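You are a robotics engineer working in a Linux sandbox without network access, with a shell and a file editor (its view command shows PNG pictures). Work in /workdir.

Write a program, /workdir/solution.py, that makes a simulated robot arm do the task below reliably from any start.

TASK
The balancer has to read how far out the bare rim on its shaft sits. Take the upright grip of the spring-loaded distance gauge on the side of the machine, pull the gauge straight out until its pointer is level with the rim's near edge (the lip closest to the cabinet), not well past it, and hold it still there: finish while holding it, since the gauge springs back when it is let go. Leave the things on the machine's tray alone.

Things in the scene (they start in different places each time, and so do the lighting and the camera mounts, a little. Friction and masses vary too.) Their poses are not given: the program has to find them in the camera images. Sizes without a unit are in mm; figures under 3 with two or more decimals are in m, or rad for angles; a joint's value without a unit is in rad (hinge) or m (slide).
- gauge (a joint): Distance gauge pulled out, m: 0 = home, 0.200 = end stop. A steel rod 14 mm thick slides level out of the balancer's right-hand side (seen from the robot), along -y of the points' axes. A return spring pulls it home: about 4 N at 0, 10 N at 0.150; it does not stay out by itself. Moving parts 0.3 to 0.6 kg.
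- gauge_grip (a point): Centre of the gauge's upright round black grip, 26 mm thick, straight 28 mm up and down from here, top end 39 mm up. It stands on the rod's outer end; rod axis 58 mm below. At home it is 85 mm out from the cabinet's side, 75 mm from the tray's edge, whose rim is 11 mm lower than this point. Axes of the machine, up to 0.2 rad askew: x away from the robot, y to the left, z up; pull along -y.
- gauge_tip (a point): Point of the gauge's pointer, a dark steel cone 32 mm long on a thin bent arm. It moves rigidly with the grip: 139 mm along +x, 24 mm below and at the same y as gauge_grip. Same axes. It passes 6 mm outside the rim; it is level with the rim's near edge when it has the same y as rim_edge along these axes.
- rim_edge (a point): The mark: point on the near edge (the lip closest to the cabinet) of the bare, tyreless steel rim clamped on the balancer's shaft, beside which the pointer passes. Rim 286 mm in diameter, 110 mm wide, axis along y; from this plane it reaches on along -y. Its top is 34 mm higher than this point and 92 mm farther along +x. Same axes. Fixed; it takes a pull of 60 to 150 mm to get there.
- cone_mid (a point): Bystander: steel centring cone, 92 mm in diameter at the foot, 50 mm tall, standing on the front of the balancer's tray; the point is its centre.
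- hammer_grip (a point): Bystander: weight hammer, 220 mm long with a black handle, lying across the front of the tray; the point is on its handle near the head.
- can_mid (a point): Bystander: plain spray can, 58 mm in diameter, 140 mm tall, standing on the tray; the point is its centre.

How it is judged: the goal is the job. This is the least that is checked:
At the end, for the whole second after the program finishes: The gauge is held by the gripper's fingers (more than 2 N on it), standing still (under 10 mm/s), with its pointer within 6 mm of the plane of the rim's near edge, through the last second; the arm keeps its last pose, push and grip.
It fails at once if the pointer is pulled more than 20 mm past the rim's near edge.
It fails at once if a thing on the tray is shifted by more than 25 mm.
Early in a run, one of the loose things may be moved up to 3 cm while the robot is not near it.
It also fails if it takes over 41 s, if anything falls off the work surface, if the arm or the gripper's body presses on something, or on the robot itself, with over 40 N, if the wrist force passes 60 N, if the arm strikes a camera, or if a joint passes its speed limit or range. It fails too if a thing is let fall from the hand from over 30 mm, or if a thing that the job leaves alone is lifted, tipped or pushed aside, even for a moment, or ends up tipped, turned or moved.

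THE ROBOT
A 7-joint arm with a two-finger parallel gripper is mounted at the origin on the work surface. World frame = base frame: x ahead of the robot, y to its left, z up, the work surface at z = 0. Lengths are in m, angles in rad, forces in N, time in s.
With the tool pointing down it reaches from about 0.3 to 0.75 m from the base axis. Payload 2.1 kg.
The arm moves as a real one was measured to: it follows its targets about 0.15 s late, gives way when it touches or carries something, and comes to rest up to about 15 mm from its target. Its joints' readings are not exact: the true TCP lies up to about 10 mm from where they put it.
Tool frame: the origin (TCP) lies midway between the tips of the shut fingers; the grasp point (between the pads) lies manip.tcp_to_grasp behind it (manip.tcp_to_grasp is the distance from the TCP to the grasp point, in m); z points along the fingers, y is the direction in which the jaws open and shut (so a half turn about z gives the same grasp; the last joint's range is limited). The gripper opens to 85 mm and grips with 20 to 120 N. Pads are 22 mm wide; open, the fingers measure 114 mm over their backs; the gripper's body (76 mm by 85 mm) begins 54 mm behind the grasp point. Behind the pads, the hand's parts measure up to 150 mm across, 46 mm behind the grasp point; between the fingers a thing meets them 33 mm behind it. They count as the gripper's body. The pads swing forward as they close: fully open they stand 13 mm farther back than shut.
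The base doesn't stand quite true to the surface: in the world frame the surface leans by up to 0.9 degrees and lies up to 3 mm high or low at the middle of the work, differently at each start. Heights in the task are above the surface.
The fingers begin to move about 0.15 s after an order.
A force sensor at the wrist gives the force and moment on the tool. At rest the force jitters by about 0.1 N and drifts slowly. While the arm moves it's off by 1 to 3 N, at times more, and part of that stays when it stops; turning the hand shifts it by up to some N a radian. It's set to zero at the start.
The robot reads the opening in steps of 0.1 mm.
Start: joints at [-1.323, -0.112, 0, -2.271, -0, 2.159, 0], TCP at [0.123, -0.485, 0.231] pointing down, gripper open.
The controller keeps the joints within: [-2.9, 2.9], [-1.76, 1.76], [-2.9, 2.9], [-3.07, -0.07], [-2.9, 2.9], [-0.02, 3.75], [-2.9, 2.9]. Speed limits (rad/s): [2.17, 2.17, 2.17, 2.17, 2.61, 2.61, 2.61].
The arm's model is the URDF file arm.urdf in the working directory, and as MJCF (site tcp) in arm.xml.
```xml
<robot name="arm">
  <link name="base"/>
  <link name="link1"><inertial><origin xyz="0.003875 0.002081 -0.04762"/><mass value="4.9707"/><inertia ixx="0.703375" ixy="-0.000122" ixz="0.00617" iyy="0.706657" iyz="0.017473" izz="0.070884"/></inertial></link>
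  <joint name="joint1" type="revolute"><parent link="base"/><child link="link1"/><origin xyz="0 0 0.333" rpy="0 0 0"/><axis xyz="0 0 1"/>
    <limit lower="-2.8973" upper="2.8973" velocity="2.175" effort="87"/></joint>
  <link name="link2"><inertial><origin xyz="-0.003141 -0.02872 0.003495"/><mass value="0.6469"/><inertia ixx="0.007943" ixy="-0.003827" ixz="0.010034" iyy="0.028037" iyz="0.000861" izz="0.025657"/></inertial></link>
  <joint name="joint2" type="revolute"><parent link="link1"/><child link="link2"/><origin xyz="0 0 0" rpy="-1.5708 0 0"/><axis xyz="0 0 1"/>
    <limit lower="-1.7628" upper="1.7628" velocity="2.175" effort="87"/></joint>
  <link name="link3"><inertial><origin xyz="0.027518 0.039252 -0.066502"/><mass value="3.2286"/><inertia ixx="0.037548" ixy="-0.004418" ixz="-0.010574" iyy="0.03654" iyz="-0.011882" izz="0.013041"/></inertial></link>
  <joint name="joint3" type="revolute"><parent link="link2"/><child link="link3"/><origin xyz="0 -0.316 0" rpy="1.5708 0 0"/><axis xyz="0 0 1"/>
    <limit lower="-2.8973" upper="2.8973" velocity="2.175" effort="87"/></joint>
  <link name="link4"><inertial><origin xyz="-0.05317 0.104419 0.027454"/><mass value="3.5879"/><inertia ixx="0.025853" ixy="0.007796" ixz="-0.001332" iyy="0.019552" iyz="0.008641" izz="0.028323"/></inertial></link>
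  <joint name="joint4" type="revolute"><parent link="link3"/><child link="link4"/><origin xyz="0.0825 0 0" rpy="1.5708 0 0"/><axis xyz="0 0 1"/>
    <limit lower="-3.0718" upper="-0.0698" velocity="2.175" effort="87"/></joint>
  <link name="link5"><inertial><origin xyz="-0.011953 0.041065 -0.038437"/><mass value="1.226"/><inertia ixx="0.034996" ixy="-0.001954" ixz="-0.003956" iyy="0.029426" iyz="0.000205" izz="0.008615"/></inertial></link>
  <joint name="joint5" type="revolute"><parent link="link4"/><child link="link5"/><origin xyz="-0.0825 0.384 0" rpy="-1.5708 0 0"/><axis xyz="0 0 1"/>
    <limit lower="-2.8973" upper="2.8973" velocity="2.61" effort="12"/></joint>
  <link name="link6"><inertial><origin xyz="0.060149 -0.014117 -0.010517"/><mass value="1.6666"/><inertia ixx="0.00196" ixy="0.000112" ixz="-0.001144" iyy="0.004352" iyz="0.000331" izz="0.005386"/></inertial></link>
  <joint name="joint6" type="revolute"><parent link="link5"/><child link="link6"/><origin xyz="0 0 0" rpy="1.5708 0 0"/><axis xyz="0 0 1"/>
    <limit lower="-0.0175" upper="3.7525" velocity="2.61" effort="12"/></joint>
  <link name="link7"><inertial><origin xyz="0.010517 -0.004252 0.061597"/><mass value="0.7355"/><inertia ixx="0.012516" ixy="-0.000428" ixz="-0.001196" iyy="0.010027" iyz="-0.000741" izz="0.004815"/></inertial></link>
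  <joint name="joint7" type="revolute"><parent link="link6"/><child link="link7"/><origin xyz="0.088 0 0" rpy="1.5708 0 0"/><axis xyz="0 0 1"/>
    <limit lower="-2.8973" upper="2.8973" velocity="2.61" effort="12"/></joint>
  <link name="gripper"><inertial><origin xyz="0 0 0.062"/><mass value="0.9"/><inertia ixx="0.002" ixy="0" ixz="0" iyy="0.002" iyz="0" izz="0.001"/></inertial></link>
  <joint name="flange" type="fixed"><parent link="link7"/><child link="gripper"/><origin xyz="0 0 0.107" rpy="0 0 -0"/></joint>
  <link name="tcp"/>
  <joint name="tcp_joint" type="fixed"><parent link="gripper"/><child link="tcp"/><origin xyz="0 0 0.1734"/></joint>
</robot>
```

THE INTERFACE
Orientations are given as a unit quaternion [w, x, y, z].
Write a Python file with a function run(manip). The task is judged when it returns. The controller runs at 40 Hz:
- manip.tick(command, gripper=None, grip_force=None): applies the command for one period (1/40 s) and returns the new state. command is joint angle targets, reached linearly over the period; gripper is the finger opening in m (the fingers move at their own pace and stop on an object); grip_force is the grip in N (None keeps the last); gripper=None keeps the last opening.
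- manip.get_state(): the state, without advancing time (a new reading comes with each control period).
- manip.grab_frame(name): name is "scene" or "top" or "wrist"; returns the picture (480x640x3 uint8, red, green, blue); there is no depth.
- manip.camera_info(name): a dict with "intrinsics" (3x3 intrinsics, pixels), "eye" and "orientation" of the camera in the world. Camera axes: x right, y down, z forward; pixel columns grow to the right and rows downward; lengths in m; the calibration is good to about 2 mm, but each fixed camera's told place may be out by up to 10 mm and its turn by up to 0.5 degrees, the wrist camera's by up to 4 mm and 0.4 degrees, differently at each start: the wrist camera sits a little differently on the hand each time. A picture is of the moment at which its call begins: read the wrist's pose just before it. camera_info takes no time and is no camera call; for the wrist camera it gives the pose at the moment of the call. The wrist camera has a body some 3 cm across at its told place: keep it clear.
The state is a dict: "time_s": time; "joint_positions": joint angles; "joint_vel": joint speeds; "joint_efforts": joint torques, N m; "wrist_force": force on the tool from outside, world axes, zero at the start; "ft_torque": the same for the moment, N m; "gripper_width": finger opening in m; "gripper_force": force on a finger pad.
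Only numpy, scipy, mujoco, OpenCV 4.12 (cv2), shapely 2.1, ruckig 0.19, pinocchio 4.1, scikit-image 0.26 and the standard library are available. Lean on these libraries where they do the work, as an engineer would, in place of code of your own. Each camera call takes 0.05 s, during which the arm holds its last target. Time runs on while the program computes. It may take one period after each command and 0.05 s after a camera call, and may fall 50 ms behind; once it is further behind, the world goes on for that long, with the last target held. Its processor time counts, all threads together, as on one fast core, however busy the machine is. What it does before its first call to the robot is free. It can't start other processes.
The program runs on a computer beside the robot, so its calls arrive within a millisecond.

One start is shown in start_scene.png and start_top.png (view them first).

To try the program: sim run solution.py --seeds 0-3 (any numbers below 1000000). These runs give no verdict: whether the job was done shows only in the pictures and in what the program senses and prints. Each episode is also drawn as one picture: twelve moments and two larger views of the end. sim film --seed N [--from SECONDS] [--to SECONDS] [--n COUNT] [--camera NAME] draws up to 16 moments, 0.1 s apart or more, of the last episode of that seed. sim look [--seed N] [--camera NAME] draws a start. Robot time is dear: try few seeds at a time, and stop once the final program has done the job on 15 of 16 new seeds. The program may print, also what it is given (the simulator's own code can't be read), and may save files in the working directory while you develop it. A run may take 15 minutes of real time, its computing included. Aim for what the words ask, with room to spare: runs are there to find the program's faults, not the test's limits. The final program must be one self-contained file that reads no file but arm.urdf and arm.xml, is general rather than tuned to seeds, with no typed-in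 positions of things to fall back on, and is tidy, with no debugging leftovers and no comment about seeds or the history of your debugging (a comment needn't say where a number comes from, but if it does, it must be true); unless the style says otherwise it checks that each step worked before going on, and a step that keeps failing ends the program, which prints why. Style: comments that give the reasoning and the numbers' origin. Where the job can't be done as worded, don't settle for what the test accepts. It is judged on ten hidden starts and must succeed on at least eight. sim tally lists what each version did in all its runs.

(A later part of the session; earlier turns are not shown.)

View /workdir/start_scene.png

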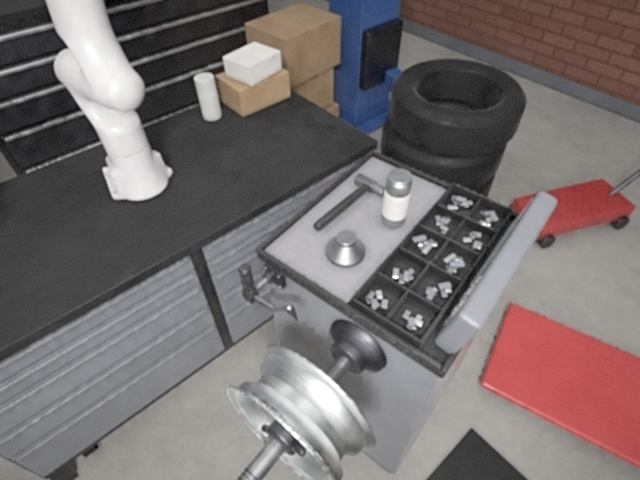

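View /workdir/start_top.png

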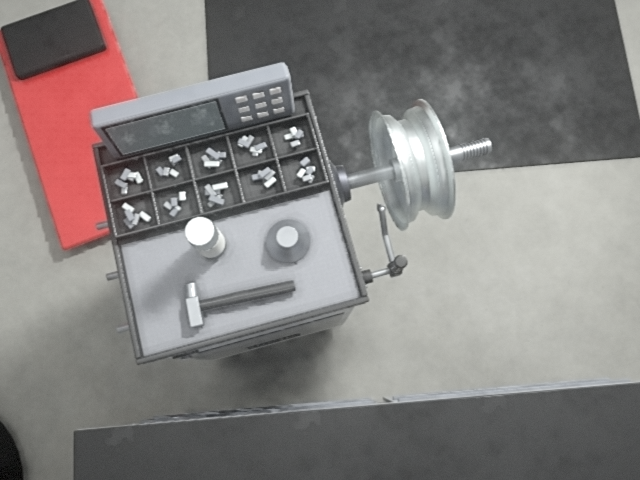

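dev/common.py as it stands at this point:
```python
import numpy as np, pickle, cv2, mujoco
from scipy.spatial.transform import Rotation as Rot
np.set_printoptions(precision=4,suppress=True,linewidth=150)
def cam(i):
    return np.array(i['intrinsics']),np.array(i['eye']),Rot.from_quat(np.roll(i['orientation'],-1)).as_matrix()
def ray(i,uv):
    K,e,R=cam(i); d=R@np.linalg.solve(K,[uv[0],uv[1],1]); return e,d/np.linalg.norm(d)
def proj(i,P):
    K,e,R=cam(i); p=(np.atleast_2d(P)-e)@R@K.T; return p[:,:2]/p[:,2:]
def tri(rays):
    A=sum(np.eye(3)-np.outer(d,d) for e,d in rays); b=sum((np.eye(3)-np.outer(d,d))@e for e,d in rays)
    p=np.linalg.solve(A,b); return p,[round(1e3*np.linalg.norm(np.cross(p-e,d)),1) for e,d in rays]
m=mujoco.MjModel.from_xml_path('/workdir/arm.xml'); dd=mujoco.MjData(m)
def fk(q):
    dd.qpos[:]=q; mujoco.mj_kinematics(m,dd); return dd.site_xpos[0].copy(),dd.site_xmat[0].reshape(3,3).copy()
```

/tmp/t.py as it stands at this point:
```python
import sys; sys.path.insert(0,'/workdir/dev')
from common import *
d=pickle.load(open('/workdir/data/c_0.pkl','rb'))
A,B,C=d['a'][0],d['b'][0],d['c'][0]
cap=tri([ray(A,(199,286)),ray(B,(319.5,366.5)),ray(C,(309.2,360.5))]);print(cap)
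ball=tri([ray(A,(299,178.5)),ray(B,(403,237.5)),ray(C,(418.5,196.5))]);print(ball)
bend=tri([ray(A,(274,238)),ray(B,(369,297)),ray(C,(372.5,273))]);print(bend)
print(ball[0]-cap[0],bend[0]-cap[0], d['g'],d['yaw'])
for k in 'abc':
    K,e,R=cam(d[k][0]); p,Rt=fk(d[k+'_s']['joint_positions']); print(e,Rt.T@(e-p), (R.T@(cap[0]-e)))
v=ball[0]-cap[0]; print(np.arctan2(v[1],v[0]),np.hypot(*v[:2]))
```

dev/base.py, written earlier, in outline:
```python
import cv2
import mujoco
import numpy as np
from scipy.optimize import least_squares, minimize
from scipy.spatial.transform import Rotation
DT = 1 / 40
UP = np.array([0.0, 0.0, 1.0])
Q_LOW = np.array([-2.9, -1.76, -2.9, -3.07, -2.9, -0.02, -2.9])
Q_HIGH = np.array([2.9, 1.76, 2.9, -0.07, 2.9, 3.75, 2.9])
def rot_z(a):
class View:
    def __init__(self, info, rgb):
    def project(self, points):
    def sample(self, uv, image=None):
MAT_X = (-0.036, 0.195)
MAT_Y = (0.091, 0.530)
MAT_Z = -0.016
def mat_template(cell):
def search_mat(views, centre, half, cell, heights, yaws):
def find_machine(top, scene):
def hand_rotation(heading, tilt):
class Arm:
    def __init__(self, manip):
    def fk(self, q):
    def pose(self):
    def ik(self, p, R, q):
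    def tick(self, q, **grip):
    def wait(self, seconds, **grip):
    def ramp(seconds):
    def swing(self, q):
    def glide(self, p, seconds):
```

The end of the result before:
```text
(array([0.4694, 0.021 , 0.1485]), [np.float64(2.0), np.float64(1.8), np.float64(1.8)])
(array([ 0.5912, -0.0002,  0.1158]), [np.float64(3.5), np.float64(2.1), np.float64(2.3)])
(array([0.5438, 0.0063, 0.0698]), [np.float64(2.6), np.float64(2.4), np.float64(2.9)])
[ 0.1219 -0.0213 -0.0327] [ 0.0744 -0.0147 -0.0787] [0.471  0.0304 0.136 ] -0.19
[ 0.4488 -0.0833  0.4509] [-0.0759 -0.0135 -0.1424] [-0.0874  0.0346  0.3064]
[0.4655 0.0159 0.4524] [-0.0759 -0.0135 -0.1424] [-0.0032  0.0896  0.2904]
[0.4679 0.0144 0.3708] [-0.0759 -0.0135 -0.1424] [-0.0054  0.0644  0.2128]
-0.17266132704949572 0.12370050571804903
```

```bash
cd /workdir; cat > /tmp/t.py <<'E'
import sys; sys.path.insert(0,'/workdir/dev')
from common import *
from scipy.optimize import least_squares
d=pickle.load(open('/workdir/data/c_0.pkl','rb'))
sift=cv2.SIFT_create(contrastThreshold=0.01)
mask=np.full((480,640),255,'u1'); mask[315:,:170]=0; mask[315:,400:]=0; mask[440:]=0
F={k:sift.detectAndCompute(cv2.cvtColor(d[k][1],cv2.COLOR_RGB2GRAY),mask) for k in ['a0','a','b','c']}
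for k,l in [('a0','a'),('a','b'),('b','c')]:
    ms=[a for a,b in cv2.BFMatcher().knnMatch(F[k][1],F[l][1],k=2) if a.distance<.7*b.distance]
    print(k,l,len(ms))
    for mm in ms[:60:(3 if k=='a0' else 1)]:
        p,q=F[k][0][mm.queryIdx].pt,F[l][0][mm.trainIdx].pt
        P,r=tri([ray(d[k][0],p),ray(d[l][0],q)])
        if r[0]<8: print('  ',np.round(p),np.round(q),P,float(r[0]))
    print('rel rot',np.degrees(Rot.from_matrix(cam(d[k][0])[2]@cam(d[l][0])[2].T).as_rotvec()))
E
python /tmp/t.py
```

```text
a0 a 367
   [ 6. 88.] [ 10. 115.] [0.4858 0.0551 0.3191] 1.8
   [ 33. 138.] [ 29. 157.] [0.4964 0.1535 0.1944] 1.0
   [ 49. 125.] [ 42. 140.] [0.5304 0.2345 0.1048] 0.5
   [ 56. 112.] [ 50. 128.] [0.5422 0.2286 0.1129] 0.0
   [ 60. 132.] [ 55. 148.] [0.5241 0.2025 0.1241] 0.0
   [ 72. 125.] [ 66. 141.] [0.5412 0.2219 0.0965] 0.0
   [ 82. 264.] [ 22. 236.] [ 0.452  -0.0955  0.4642] 3.3
   [88. 74.] [ 48. 162.] [ 0.447  -0.0971  0.4625] 2.9
   [ 99. 191.] [ 94. 205.] [0.4971 0.1653 0.0906] 0.0
   [103. 103.] [ 95. 119.] [0.5959 0.2644 0.0301] 0.1
   [108. 282.] [103. 296.] [0.4297 0.1196 0.0761] 0.1
   [112. 277.] [107. 291.] [0.435  0.1124 0.0872] 0.0
   [116. 271.] [112. 284.] [0.4417 0.1104 0.0904] 0.0
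   [126. 265.] [126. 272.] [0.4521 0.014  0.2629] 0.8
   [131. 271.] [124. 289.] [ 0.4419  0.167  -0.0436] 2.1
   [138.  66.] [131.  83.] [0.6146 0.1877 0.1126] 0.0
   [143. 257.] [139. 269.] [0.4606 0.0693 0.1438] 0.2
   [146.  43.] [154.  71.] [ 0.4974 -0.0177  0.365 ] 1.2
   [148. 217.] [147. 226.] [0.4759 0.0196 0.258 ] 0.8
   [151.  64.] [144.  80.] [0.6313 0.1916 0.095 ] 0.1
rel rot [0.2062 1.8672 1.5715]
a b 57
   [ 53. 146.] [142. 202.] [0.5306 0.2181 0.1094] 1.8
   [ 54. 139.] [141. 194.] [0.5376 0.2245 0.1065] 1.6
   [ 54. 260.] [ 24. 231.] [ 0.4642 -0.6428  1.2564] 5.3
   [ 55. 148.] [144. 204.] [0.5294 0.2157 0.1089] 1.9
   [ 66. 141.] [153. 197.] [0.5402 0.2136 0.1063] 1.5
   [66. 89.] [147. 137.] [0.595  0.2621 0.0889] 2.1
   [89. 60.] [181. 113.] [0.6092 0.2137 0.1394] 2.0
   [104.  58.] [196. 111.] [0.616  0.2026 0.1395] 1.9
   [110.  51.] [203. 102.] [0.6245 0.1995 0.142 ] 2.8
   [118.  53.] [211. 105.] [0.6255 0.1931 0.1409] 2.3
   [144.  80.] [231. 130.] [0.6263 0.1809 0.1094] 2.0
   [144.  80.] [231. 130.] [0.6263 0.1809 0.1094] 2.0
   [149.  67.] [237. 117.] [0.6372 0.1791 0.1161] 2.0
   [170.  98.] [258. 138.] [0.6317 0.1596 0.0934] 6.7
   [191. 410.] [217. 434.] [ 0.1924  0.2278 -0.9131] 1.4
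   [193.  12.] [280.  58.] [0.7083 0.1693 0.1218] 2.1
   [199.  26.] [247.  50.] [ 0.9088  0.3613 -0.163 ] 4.4
   [246.  32.] [334.  77.] [0.7168 0.1164 0.1114] 2.4
   [249.  27.] [337.  73.] [0.7223 0.1162 0.1115] 2.3
   [254.  18.] [341.  63.] [0.7326 0.1157 0.1146] 2.5
   [256.  58.] [345. 105.] [0.6968 0.0961 0.1051] 2.4
   [258.  30.] [345.  75.] [0.7253 0.108  0.1092] 2.4
   [258.  27.] [348.  70.] [0.7255 0.1068 0.1146] 3.7
   [259.  38.] [348.  84.] [0.7147 0.101  0.1114] 2.6
   [260.  27.] [347.  71.] [0.7302 0.1082 0.1086] 2.5
   [264.  36.] [352.  83.] [0.7209 0.0991 0.1079] 2.0
   [266.  27.] [353.  72.] [0.7313 0.1023 0.1097] 2.3
   [269.  19.] [357.  64.] [0.7413 0.1029 0.1102] 2.4
   [270. 239.] [23. 51.] [ 0.4193 -0.1093  0.5609] 3.5
   [271.  83.] [362. 135.] [0.6749 0.0693 0.1045] 1.2
   [278.  22.] [365.  66.] [0.7428 0.0946 0.1089] 2.4
   [295. 180.] [400. 241.] [0.585  0.0003 0.1215] 2.0
   [296. 176.] [401. 237.] [0.588  0.0004 0.1221] 2.0
   [354. 164.] [425. 204.] [ 0.7024 -0.0186 -0.0411] 2.7
   [373.  56.] [434.  90.] [ 0.8886  0.0278 -0.0649] 1.0
   [403. 250.] [498. 304.] [ 0.5902 -0.1107  0.0476] 2.9
   [445. 215.] [546. 273.] [ 0.6278 -0.1334  0.0755] 2.0
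   [464. 207.] [568. 263.] [ 0.64   -0.1459  0.0841] 2.8
   [490.  99.] [583. 145.] [ 0.7715 -0.1342  0.0746] 2.5
rel rot [-0.2166  0.2862 -0.2098]
b c 125
   [101. 204.] [ 38. 160.] [0.5165 0.2527 0.1051] 0.4
   [119. 308.] [ 68. 300.] [0.4385 0.2245 0.0299] 3.0
   [141. 194.] [ 84. 144.] [0.534 0.211 0.129] 0.4
   [142. 202.] [ 84. 153.] [0.5273 0.2043 0.1328] 0.5
   [142. 199.] [ 85. 150.] [0.5306 0.207  0.1305] 0.6
   [153. 197.] [100. 148.] [0.537  0.203  0.1249] 0.7
   [154. 217.] [104. 175.] [0.5238 0.1996 0.1123] 0.2
   [156. 206.] [105. 160.] [0.532  0.1996 0.1192] 0.5
   [161. 203.] [110. 155.] [0.5341 0.1918 0.1281] 0.4
   [181. 113.] [138.  39.] [0.6099 0.2113 0.1434] 0.4
   [181. 169.] [138. 116.] [0.5719 0.2004 0.1145] 0.7
   [185. 114.] [138.  39.] [0.6029 0.1994 0.1564] 1.0
   [189. 427.] [179. 436.] [ 0.2732  0.203  -0.4341] 6.4
   [195. 427.] [170. 428.] [ 0.3542  0.1298 -0.0947] 3.6
   [196. 111.] [150.  37.] [0.6093 0.1943 0.155 ] 1.5
   [200. 127.] [159.  55.] [0.5991 0.1842 0.1531] 0.5
   [205. 146.] [164.  78.] [0.5843 0.1706 0.1559] 0.3
   [212. 366.] [175. 362.] [0.4368 0.0976 0.1037] 0.3
   [214. 105.] [174.  30.] [0.6218 0.1852 0.1526] 1.8
   [220. 155.] [185.  97.] [0.594  0.1712 0.1252] 1.0
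   [228. 325.] [194. 310.] [0.4694 0.0939 0.1306] 0.2
   [228. 345.] [196. 335.] [0.4566 0.0911 0.1123] 0.4
   [231. 340.] [200. 327.] [0.461  0.091  0.1133] 0.7
   [232. 343.] [201. 332.] [0.4591 0.0892 0.1123] 0.2
   [243. 337.] [216. 326.] [0.4664 0.0847 0.1057] 0.2
   [246. 320.] [218. 305.] [0.4784 0.0869 0.1163] 0.6
   [246. 411.] [239. 412.] [ 0.3316  0.134  -0.5376] 0.4
   [248. 344.] [226. 335.] [0.4633 0.0848 0.0713] 0.2
   [254. 302.] [227. 282.] [0.4923 0.085  0.1271] 0.9
   [255. 344.] [233. 336.] [0.4651 0.0774 0.0843] 0.0
   [259. 138.] [236.  78.] [0.6287 0.1524 0.1141] 1.3
   [260. 249.] [228. 226.] [0.5266 0.0991 0.1309] 5.3
   [261. 327.] [239. 313.] [0.4789 0.0744 0.1111] 0.0
   [262. 326.] [240. 312.] [0.4799 0.0755 0.1037] 0.2
   [262. 344.] [241. 334.] [0.468  0.0681 0.1087] 0.0
   [270. 302.] [250. 282.] [0.4987 0.076  0.1148] 0.3
   [272. 341.] [253. 330.] [0.4731 0.0601 0.1226] 0.1
   [274. 338.] [254. 326.] [0.475  0.0581 0.1342] 0.2
   [275. 321.] [257. 306.] [0.4875 0.0663 0.1105] 0.3
   [278. 313.] [264. 296.] [0.4983 0.0726 0.0726] 0.3
   [278. 331.] [261. 317.] [0.4816 0.0597 0.1178] 0.0
   [279. 338.] [261. 326.] [0.4762 0.054  0.1372] 0.1
   [280. 220.] [280. 157.] [0.5404 0.072  0.2054] 4.9
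   [282. 293.] [269. 271.] [0.515  0.0767 0.0758] 0.5
   [285. 233.] [254. 210.] [0.5406 0.0848 0.1441] 7.6
   [297. 363.] [280. 355.] [0.4665 0.031  0.2074] 0.7
   [306. 375.] [298. 381.] [0.4617 0.0229 0.1942] 1.5
   [307. 351.] [293. 340.] [0.4736 0.0279 0.2171] 0.0
   [309. 319.] [310. 306.] [0.5086 0.0457 0.0338] 2.7
   [316. 367.] [306. 364.] [0.468  0.0203 0.2227] 0.2
   [317. 217.] [308. 177.] [0.5877 0.077  0.092 ] 1.8
   [325. 380.] [319. 380.] [0.4644 0.0136 0.1998] 0.9
rel rot [ 0.1263 -0.3275  0.1189]
```

```bash
cd /workdir; cat dev/base.py > dev/c2.py; cat >> dev/c2.py <<'E'
import pickle,glob
def run(manip):
    np.set_printoptions(precision=4,suppress=True)
    arm=Arm(manip); D={}
    def snap(k,c='wrist'):
        i=manip.camera_info(c); s=manip.get_state(); D[k]=(i,manip.grab_frame(c)); D[k+'_s']=s
        if c=='wrist': print(k,s['time_s'],'err',(arm.pose()[0]-arm.fk(arm.goal)[0])*1e3,arm.goal)
        return View(*D[k])
    g,yaw=find_machine(snap('top','top'),snap('scene','scene'))
    D['g']=g;D['yaw']=yaw
    M=rot_z(yaw); R=hand_rotation(yaw+np.radians(35),np.radians(35))
    q=arm.ik(g+M@[0,-.15,.15],R,np.array([-.2,0,0,-2.4,1,2.6,1.2]))
    arm.swing(q); arm.wait(.4); snap('a')
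    if len(glob.glob('data/c_*.pkl'))==1:
        arm.swing(arm.ik(g+M@[0.03,-.09,.085],hand_rotation(yaw+np.radians(75),np.radians(65)),q)); arm.wait(.4); snap('s')
        arm.swing(q)
    arm.glide(g+M@[0,0,.09],1.5); arm.wait(.4); snap('c')
    D['log']=arm.log
    n=len(glob.glob('data/c_*.pkl')); pickle.dump(D,open(f'data/c_{n}.pkl','wb'))
E
sim run dev/c2.py --seeds 1;  sim run dev/c2.py --seeds 5; sim run dev/c2.py --seeds 2
cat > /tmp/t.py <<'E'
import sys; sys.path.insert(0,'/workdir/dev')
from common import *
D=[pickle.load(open(f'/workdir/data/c_{i}.pkl','rb')) for i in (1,2,3)]
cv2.imwrite('/tmp/a.png',np.vstack([np.hstack([d[k][1] for d in D]) for k in 'ac'])[...,::-1])
cv2.imwrite('/tmp/b.png',cv2.resize(D[0]['s'][1][...,::-1],None,fx=2.5,fy=2.5,interpolation=cv2.INTER_CUBIC))
E
python /tmp/t.py
```

View /tmp/a.png

View /tmp/b.png

```text
seed 1: ran (9.22 s, 0.23 s of it while the program computed)
  peaks (forces smoothed over 0.04 s; joint_speed as a share of its limit): {'wrist_N': 1.34, 'joint_speed': 0.46}
  printed:
    0.3665037751197815 [0.5733 0.0997 0.075 ] 0.18000000000000005
    0.3889267146587372 [0.5711 0.0841 0.105 ] 0.18000000000000005
    0.3790518641471863 [0.5678 0.0916 0.102 ] 0.17000000000000004
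    a 3.125 err [-8.4646  1.4814 -1.8273] [-0.2127  0.0176 -0.0123 -2.2389  0.8342  2.4285  1.5344]
    s 4.75 err [-2.2393 -0.9784 -5.2207] [-0.3538  0.5397  0.0006 -1.7984  1.0807  1.6961  0.7766]
    c 7.875 err [-3.4055  1.21   -1.39  ] [-0.0377  0.0302  0.1629 -2.4049  1.074   2.7374  1.5387]
seed 1 drawn, picture: /workdir/pics/film_3_1.png
1 run
seed 5: ran (6.81 s, 0.28 s of it while the program computed)
  peaks (forces smoothed over 0.04 s; joint_speed as a share of its limit): {'wrist_N': 0.81, 'joint_speed': 0.45}
  printed:
    0.4855063557624817 [0.4985 0.0856 0.15  ] -0.09999999999999998
    0.5809972882270813 [0.5139 0.0893 0.12  ] -0.08499999999999998
    0.5856789350509644 [0.5141 0.0913 0.12  ] -0.07999999999999997
    a 3.5083 err [ 0.382   0.5131 -6.3134] [-0.2415 -0.3252  0.0343 -2.5926  0.8422  2.5827  1.7452]
    c 5.4583 err [-6.424   0.4652 -2.3831] [-0.0088 -0.1669  0.2466 -2.6161  1.1445  2.9195  1.7845]
seed 5 drawn, picture: /workdir/pics/film_4_5.png
1 run
seed 2: ran (6.71 s, 0.23 s of it while the program computed)
  peaks (forces smoothed over 0.04 s; joint_speed as a share of its limit): {'wrist_N': 0.85, 'joint_speed': 0.46}
  printed:
    0.5261135101318359 [0.4445 0.0304 0.15  ] -0.18
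    0.5662620067596436 [0.4544 0.0289 0.13  ] -0.15
    0.562985360622406 [0.4525 0.0292 0.13  ] -0.15
    a 3.4083 err [-0.9833 -0.4754 -6.1577] [-0.3786 -0.5237 -0.0422 -2.728   0.7549  2.4758  1.7183]
    c 5.3583 err [-5.9788  0.8572 -2.9742] [-0.0856 -0.4132  0.197  -2.8206  1.1146  2.8375  1.7866]
seed 2 drawn, picture: /workdir/pics/film_5_2.png
1 run
```

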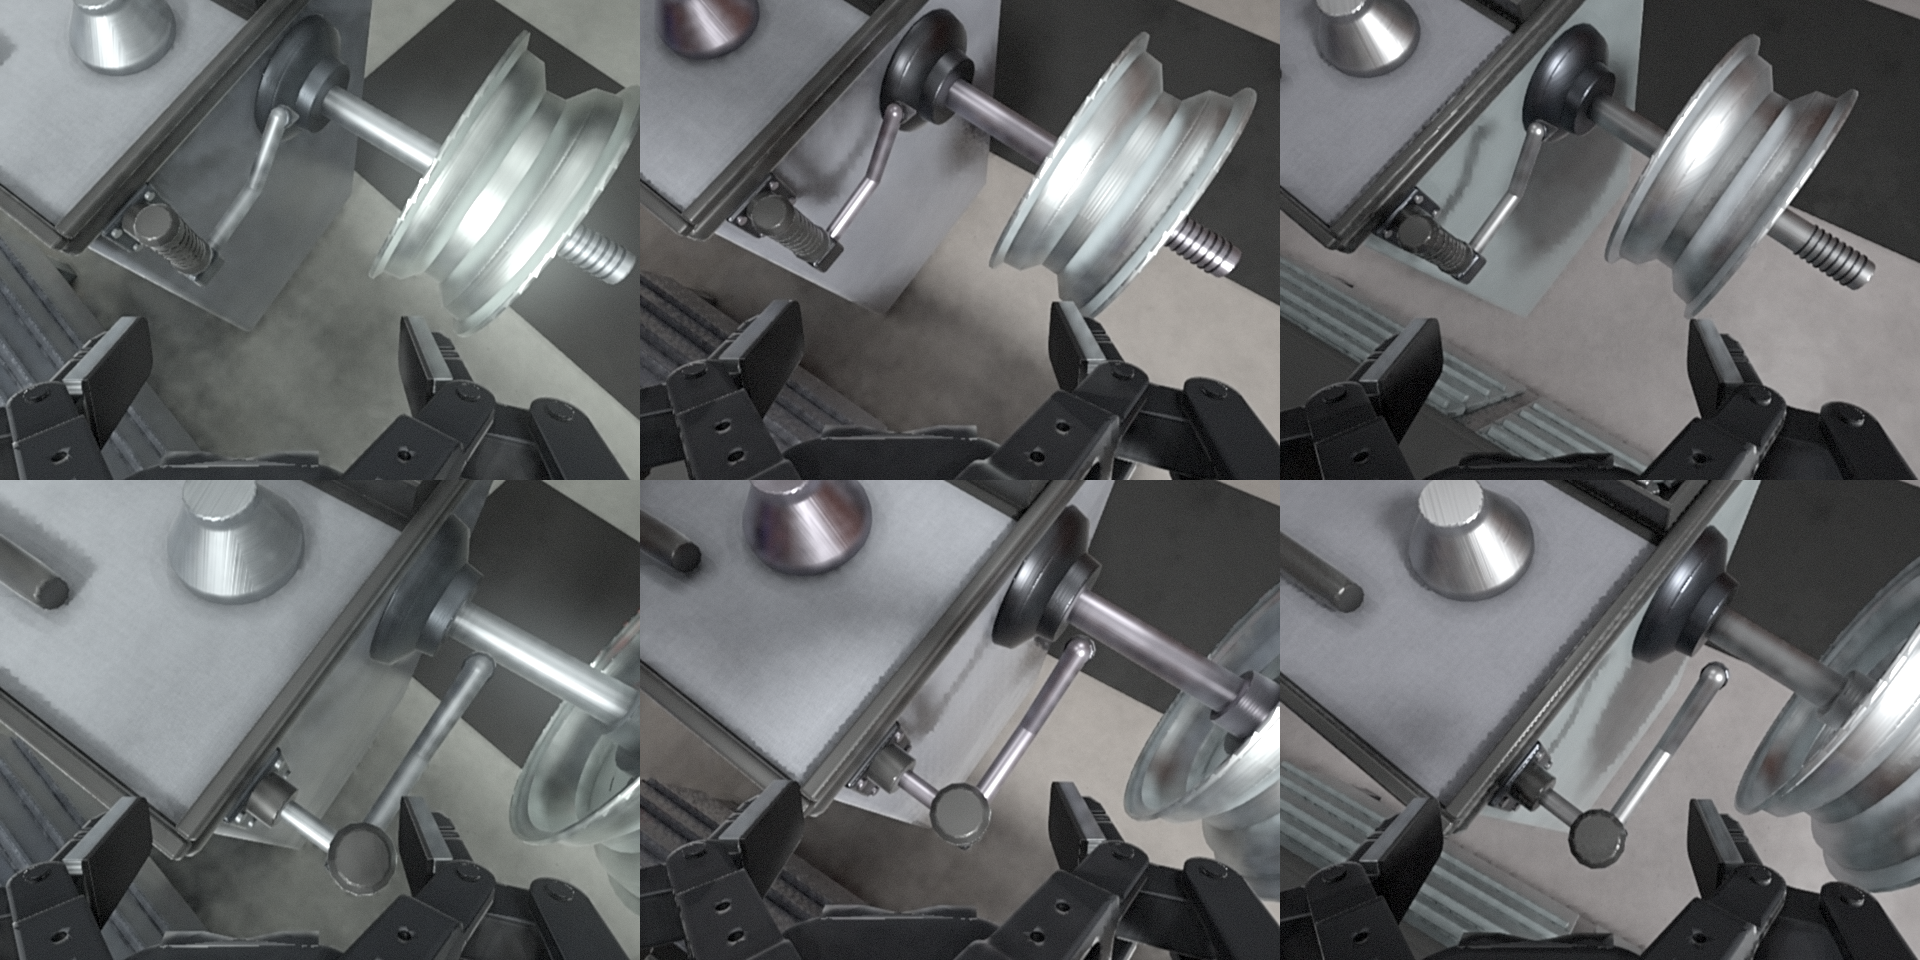

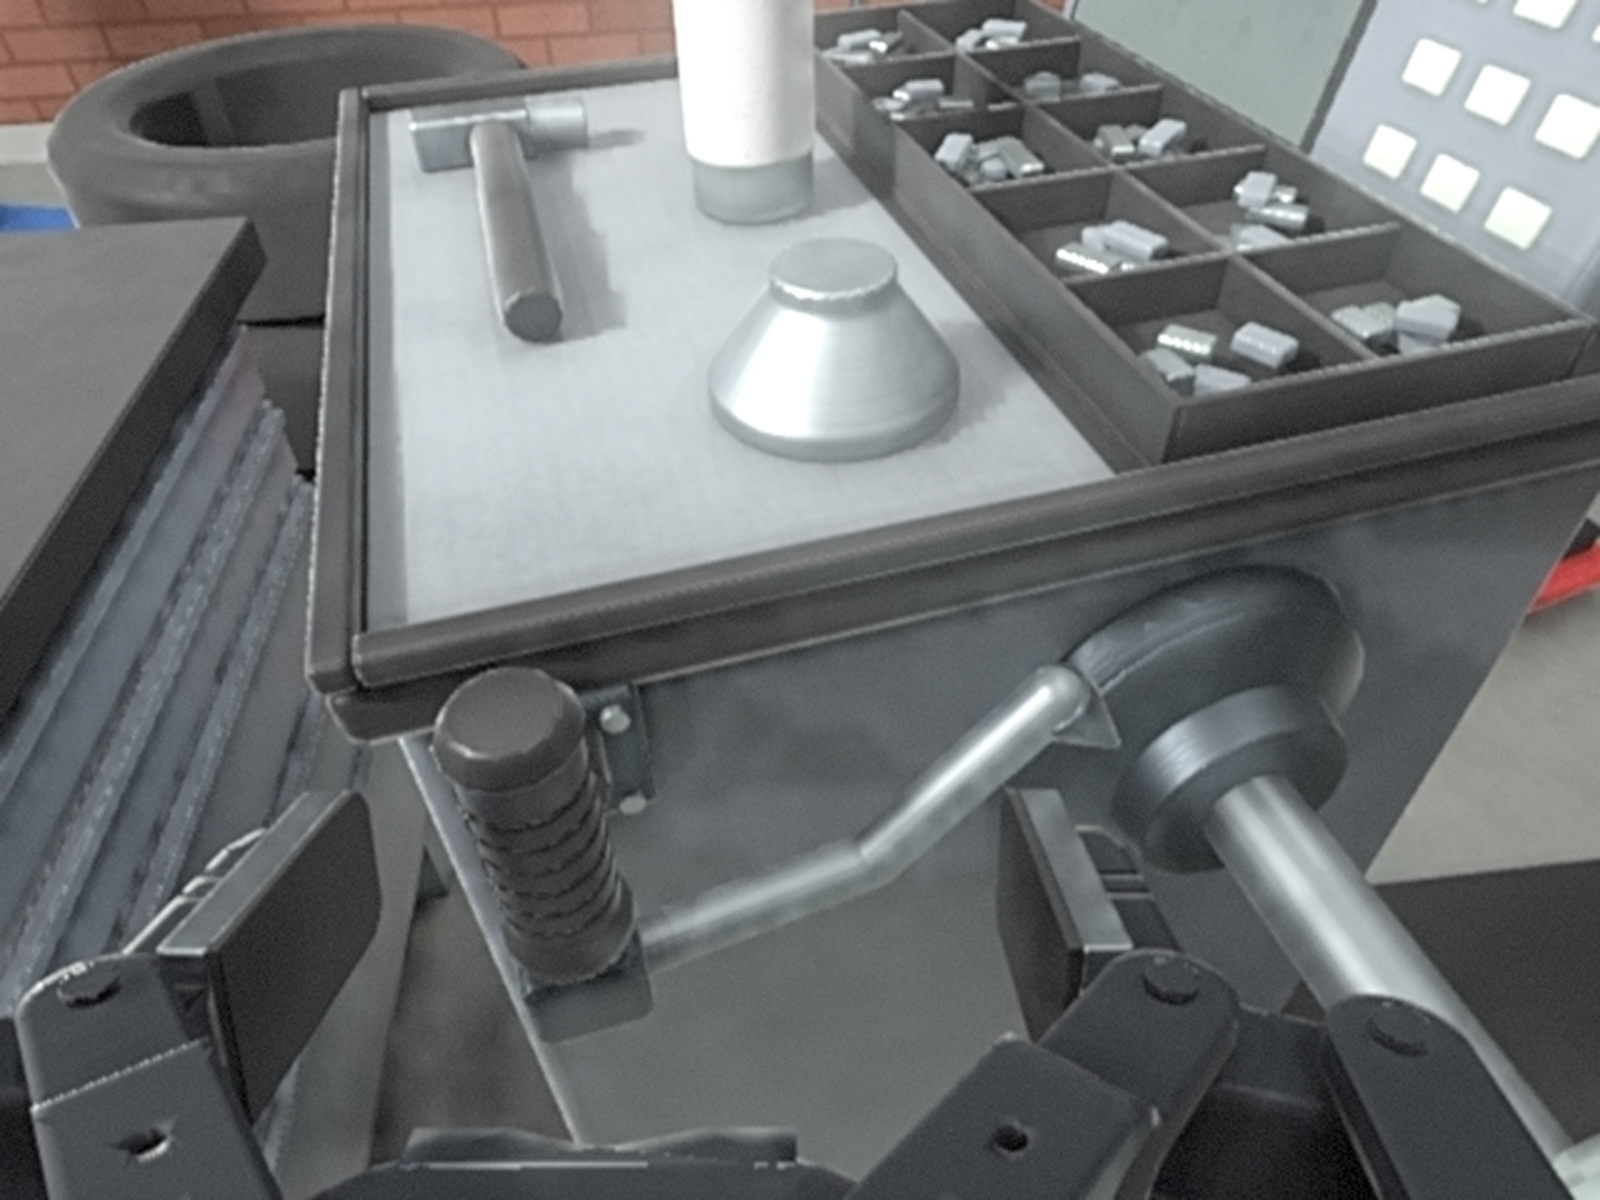

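```bash
cd /workdir; cat > /tmp/t.py <<'E'
import sys; sys.path.insert(0,'/workdir/dev')
from common import *
from scipy.optimize import least_squares
d=pickle.load(open('/workdir/data/c_1.pkl','rb')); S=d['s'][0]
px=lambda a,b:np.array([a,b])/2.5-.3
for yaw in (.16,.18,.2):
    M=Rot.from_euler('z',yaw).as_matrix()
    P=np.array([[0,0,.039],[.139,0,-.024]]); U=np.array([px(510,718),px(1120,747)])
    r=least_squares(lambda g:(proj(S,P@M.T+g)-U).ravel(),d['g']); g=r.x; print(yaw,g,r.fun)
    for n,u in dict(ball=(1057,697),bend=(872,862),start=(650,948),capL=(433,745),capR=(587,722)).items():
        e,v=ray(S,px(*u)); e=M.T@(e-g); v=M.T@v; print('  ',n,(e-v*e[1]/v[1])*1e3)
    print(proj(S,np.array([[0,0,0],[0,0,-.028],[0,0,-.058],[0,.075,-.011],[.2,.075,-.011]])@M.T+g)*2.5)
E
python /tmp/t.py
```

```text
0.16 [0.5729 0.0632 0.111 ] [ 0.1454 -2.1353 -0.1946  2.8576]
   ball [117.1995   0.       5.4588]
   bend [ 73.9332   0.     -46.0458]
   start [ 14.5121   0.     -60.9423]
   capL [-15.4136   0.      34.523 ]
   capR [13.3007  0.     31.6726]
[[ 548.1398  827.4827]
 [ 570.5801  894.799 ]
 [ 591.0016  956.0594]
 [ 530.7737  621.9755]
 [1195.5744  491.4342]]
0.18 [0.5733 0.061  0.1125] [ 0.03   -0.5663 -0.0406  0.7659]
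   ball [117.1826   0.       3.8673]
   bend [ 73.5598   0.     -46.1614]
   start [ 14.5358   0.     -58.8008]
   capL [-14.8087   0.      35.996 ]
   capR [13.3431  0.     32.5371]
[[ 548.3236  832.2445]
 [ 570.9838  899.8848]
 [ 591.5702  961.335 ]
 [ 525.1283  625.0413]
 [1189.5108  485.059 ]]
0.2 [0.5738 0.0589 0.1139] [-0.0376  0.991   0.0514 -1.3544]
   ball [117.2049   0.       2.2415]
   bend [ 73.1945   0.     -46.2944]
   start [ 14.539    0.     -56.7059]
   capL [-14.2474   0.      37.4138]
   capR [13.3642  0.     33.3711]
[[ 548.6193  836.9883]
 [ 571.4929  904.9548]
 [ 592.2372  966.5945]
 [ 519.4674  628.1621]
 [1183.2931  478.7261]]
```

```bash
cd /workdir; cat > dev/vis.py <<'E'
import sys; sys.path.insert(0,'/workdir/dev')
from base import *
import pickle
np.set_printoptions(precision=4,suppress=True,linewidth=160)
ACROSS=np.array([0,1.,0])
def unit(v): return v/np.linalg.norm(v,axis=-1,keepdims=True)
def bar_outline(a,b,r,eye,n,lo,hi):
    a,b=np.array(a),np.array(b)
    axis=a+np.linspace(lo,hi,n)[:,None]*(b-a)
    side=unit(np.cross(b-a,a-eye))
    return np.vstack([axis+r*side,axis-r*side]),np.tile(unit(b-a),(2*n,1))
def arc_outline(c,u,v,r,angles):
    cos,sin=np.cos(angles)[:,None],np.sin(angles)[:,None]
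    return c+r*(cos*u+sin*v),cos*v-sin*u
P0=dict(cap_r=14.3,cap_z=34,ball_x=117.5,ball_z=1.5,ball_r=7.8,bend_x=73.5,bend_z=-46,bar_r=5,rod_r=7,root_z=-58)
def gauge_outline(eye,P=P0):
    P={k:v*1e-3 for k,v in P.items()}
    ball=np.array([P['ball_x'],0,P['ball_z']]); bend=[P['bend_x'],0,P['bend_z']]
    sight=unit(ball-eye); ahead=unit(np.cross(sight,ACROSS)); ahead*=np.sign(ahead[0])
    parts=[arc_outline(np.array([0,0,P['cap_z']]),np.array([1.,0,0]),ACROSS,P['cap_r'],np.linspace(0,2*np.pi,48,endpoint=False)),
      arc_outline(ball,ahead,np.cross(sight,ahead),P['ball_r'],np.linspace(-2,2,24)),
      bar_outline(bend,ball,P['bar_r'],eye,16,.05,.8),
      bar_outline([.014,0,P['root_z']],bend,P['bar_r'],eye,12,.35,.95),
      bar_outline([0,0,-.058],[0,.055,-.058],P['rod_r'],eye,8,.55,.9)]
    return [np.vstack(x) for x in zip(*parts)]
def in_image(view,pts,tan,g,M):
    w=pts@M.T+g; uv=view.project(w); t=unit(view.project(w+1e-4*tan@M.T)-uv)
    return uv,np.c_[-t[:,1],t[:,0]]
def gradients(view):
    im=cv2.GaussianBlur(np.log(view.rgb.astype(np.float32)+20),(0,0),1.0)
    view.gx=cv2.Sobel(im,-1,1,0,scale=1/8); view.gy=cv2.Sobel(im,-1,0,1,scale=1/8)
def strength(view,uv,normal):
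    gx,gy=view.sample(uv,view.gx),view.sample(uv,view.gy)
    nx,ny=normal[:,None,None,0],normal[:,None,None,1]
    return np.sqrt(((gx*nx+gy*ny)**2).mean(-1)),np.sqrt(((gx*ny-gy*nx)**2).mean(-1))
def search(view,g,yaw,reach,dzs,dyaws):
    small=1
    gx,gy=view.gx.mean(-1),view.gy.mean(-1)
    mag=np.hypot(gx,gy); w=mag/(mag+0.02)/(mag**2+1e-12)
    # doubled-angle edge field
    c=cv2.GaussianBlur((gx*gx-gy*gy)*w,(0,0),1.2); s=cv2.GaussianBlur(2*gx*gy*w,(0,0),1.2)
    pad=reach+200
    c,s=[np.pad(a,pad) for a in (c,s)]
    res=[]
    ray=(g-view.eye)/(view.eye[2]-g[2])
    for dz in dzs:
      for dy in dyaws:
        M=rot_z(yaw+dy); g1=g-ray*dz
        uv,n=in_image(view,*gauge_outline(M.T@(view.eye-g1)),g1,M)
        acc=0
        for (u,v),(a,b) in zip(np.round(uv).astype(int)+pad,n):
            win=np.s_[v-reach:v+reach+1:2,u-reach:u+reach+1:2]
            acc=acc+(a*a-b*b)*c[win]+2*a*b*s[win]
        k=np.unravel_index(acc.argmax(),acc.shape)
        res.append((acc.max()/len(uv),g1,yaw+dy,np.array(k[::-1])*2-reach,uv))
    sc,g1,y1,sh,uv=max(res,key=lambda r:r[0])
    return sc,g1,y1,uv+sh
def pose_of(x,yaw): return x[:3],Rotation.from_rotvec([x[3],x[4],0]).as_matrix()@rot_z(x[5])
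def snap_edges(view,uv,n,w):
    steps=np.arange(-w,w+.01,.25)
    st,_=strength(view,uv[:,None]+steps[None,:,None]*n[:,None],n)
    k=(st*np.exp(-.5*(steps/w)**2)).argmax(1); s=st[np.arange(len(k)),k]
    return uv+steps[k,None]*n,s/(s+.02)*((k>0)&(k<len(steps)-1))
def fit(view,g,yaw,uv0,P=P0):
    x=np.r_[g,0,0,yaw]
    for it,w in enumerate([None,4,3,2,2]):
        g,M=pose_of(x,0); pts,tan=gauge_outline(M.T@(view.eye-g),P)
        uv,n=in_image(view,pts,tan,g,M)
        if w is None: tgt,wt=uv0,np.ones(len(uv))
        else: tgt,wt=snap_edges(view,uv,n,w)
        def f(x):
            g,M=pose_of(x,0); return np.r_[wt*((view.project(pts@M.T+g)-tgt)*n).sum(1),x[3:5]/.02*1.5]
        r=least_squares(f,x,loss='soft_l1',f_scale=.5,x_scale=[.001]*3+[.01]*3); x=r.x
    return x,tgt,n,wt,r.fun
def draw(view,x,P=P0,f=3,box=None):
    g,M=pose_of(x,0); uv,n=in_image(view,*gauge_outline(M.T@(view.eye-g),P),g,M)
    im=cv2.resize(view.rgb[...,::-1],None,fx=f,fy=f,interpolation=cv2.INTER_CUBIC)
    for p in uv: cv2.circle(im,tuple(np.round((p+.5)*f-.5).astype(int)),1,(0,0,255),-1)
    c=np.clip(uv.mean(0).astype(int),[110,140],[530,340])
    return im[(c[1]-140)*f:(c[1]+140)*f,(c[0]-110)*f:(c[0]+110)*f]
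if __name__=='__main__':
    import time
    out=[];fits=[]
    for i,k in [(0,'b'),(0,'c'),(1,'c'),(2,'c'),(3,'c')]:
        d=pickle.load(open(f'/workdir/data/c_{i}.pkl','rb')); v=View(*d[k]); t=time.process_time(); gradients(v)
        sc,g,yaw,uv=search(v,d['g'],d['yaw'],80,np.arange(-.04,.041,.005),np.arange(-.06,.061,.02))
        x,tgt,n,wt,res=fit(v,g,yaw,uv); print(i,k,sc,x,x[:3]-d['g'],d['yaw'],np.median(abs(res)),time.process_time()-t)
        out.append(draw(v,x))
    cv2.imwrite('/tmp/a.png',np.vstack([np.hstack(out[:3]),np.hstack(out[2:5])]))
E
python dev/vis.py
```

View /tmp/a.png

```text
0 b 0.5786996143369081 [ 0.4707  0.0193  0.1156 -0.0153 -0.0082 -0.1734] [-0.0003 -0.0111 -0.0204] -0.19 0.4555904932362449 0.6027505879999999
0 c 0.5373093039015425 [ 0.4708  0.0218  0.1165 -0.0118 -0.0038 -0.1846] [-0.0002 -0.0085 -0.0195] -0.19 0.27307780876693744 0.5140983099999998
1 c 0.3769562808466874 [ 0.5762  0.0677  0.1206 -0.1002 -0.0238  0.161 ] [ 0.0084 -0.0239  0.0186] 0.17000000000000004 0.27909383722183057 0.4195043580000002
2 c 0.5638391015887313 [ 0.5212  0.0865  0.114   0.0138 -0.0166 -0.0672] [ 0.0071 -0.0047 -0.006 ] -0.07999999999999997 0.3539872091168636 0.4254613420000002
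3 c 0.5121911769683289 [ 0.4487  0.0201  0.0999 -0.0179 -0.0046 -0.166 ] [-0.0037 -0.0091 -0.0301] -0.15 0.459700363799477 0.45211824799999967
```

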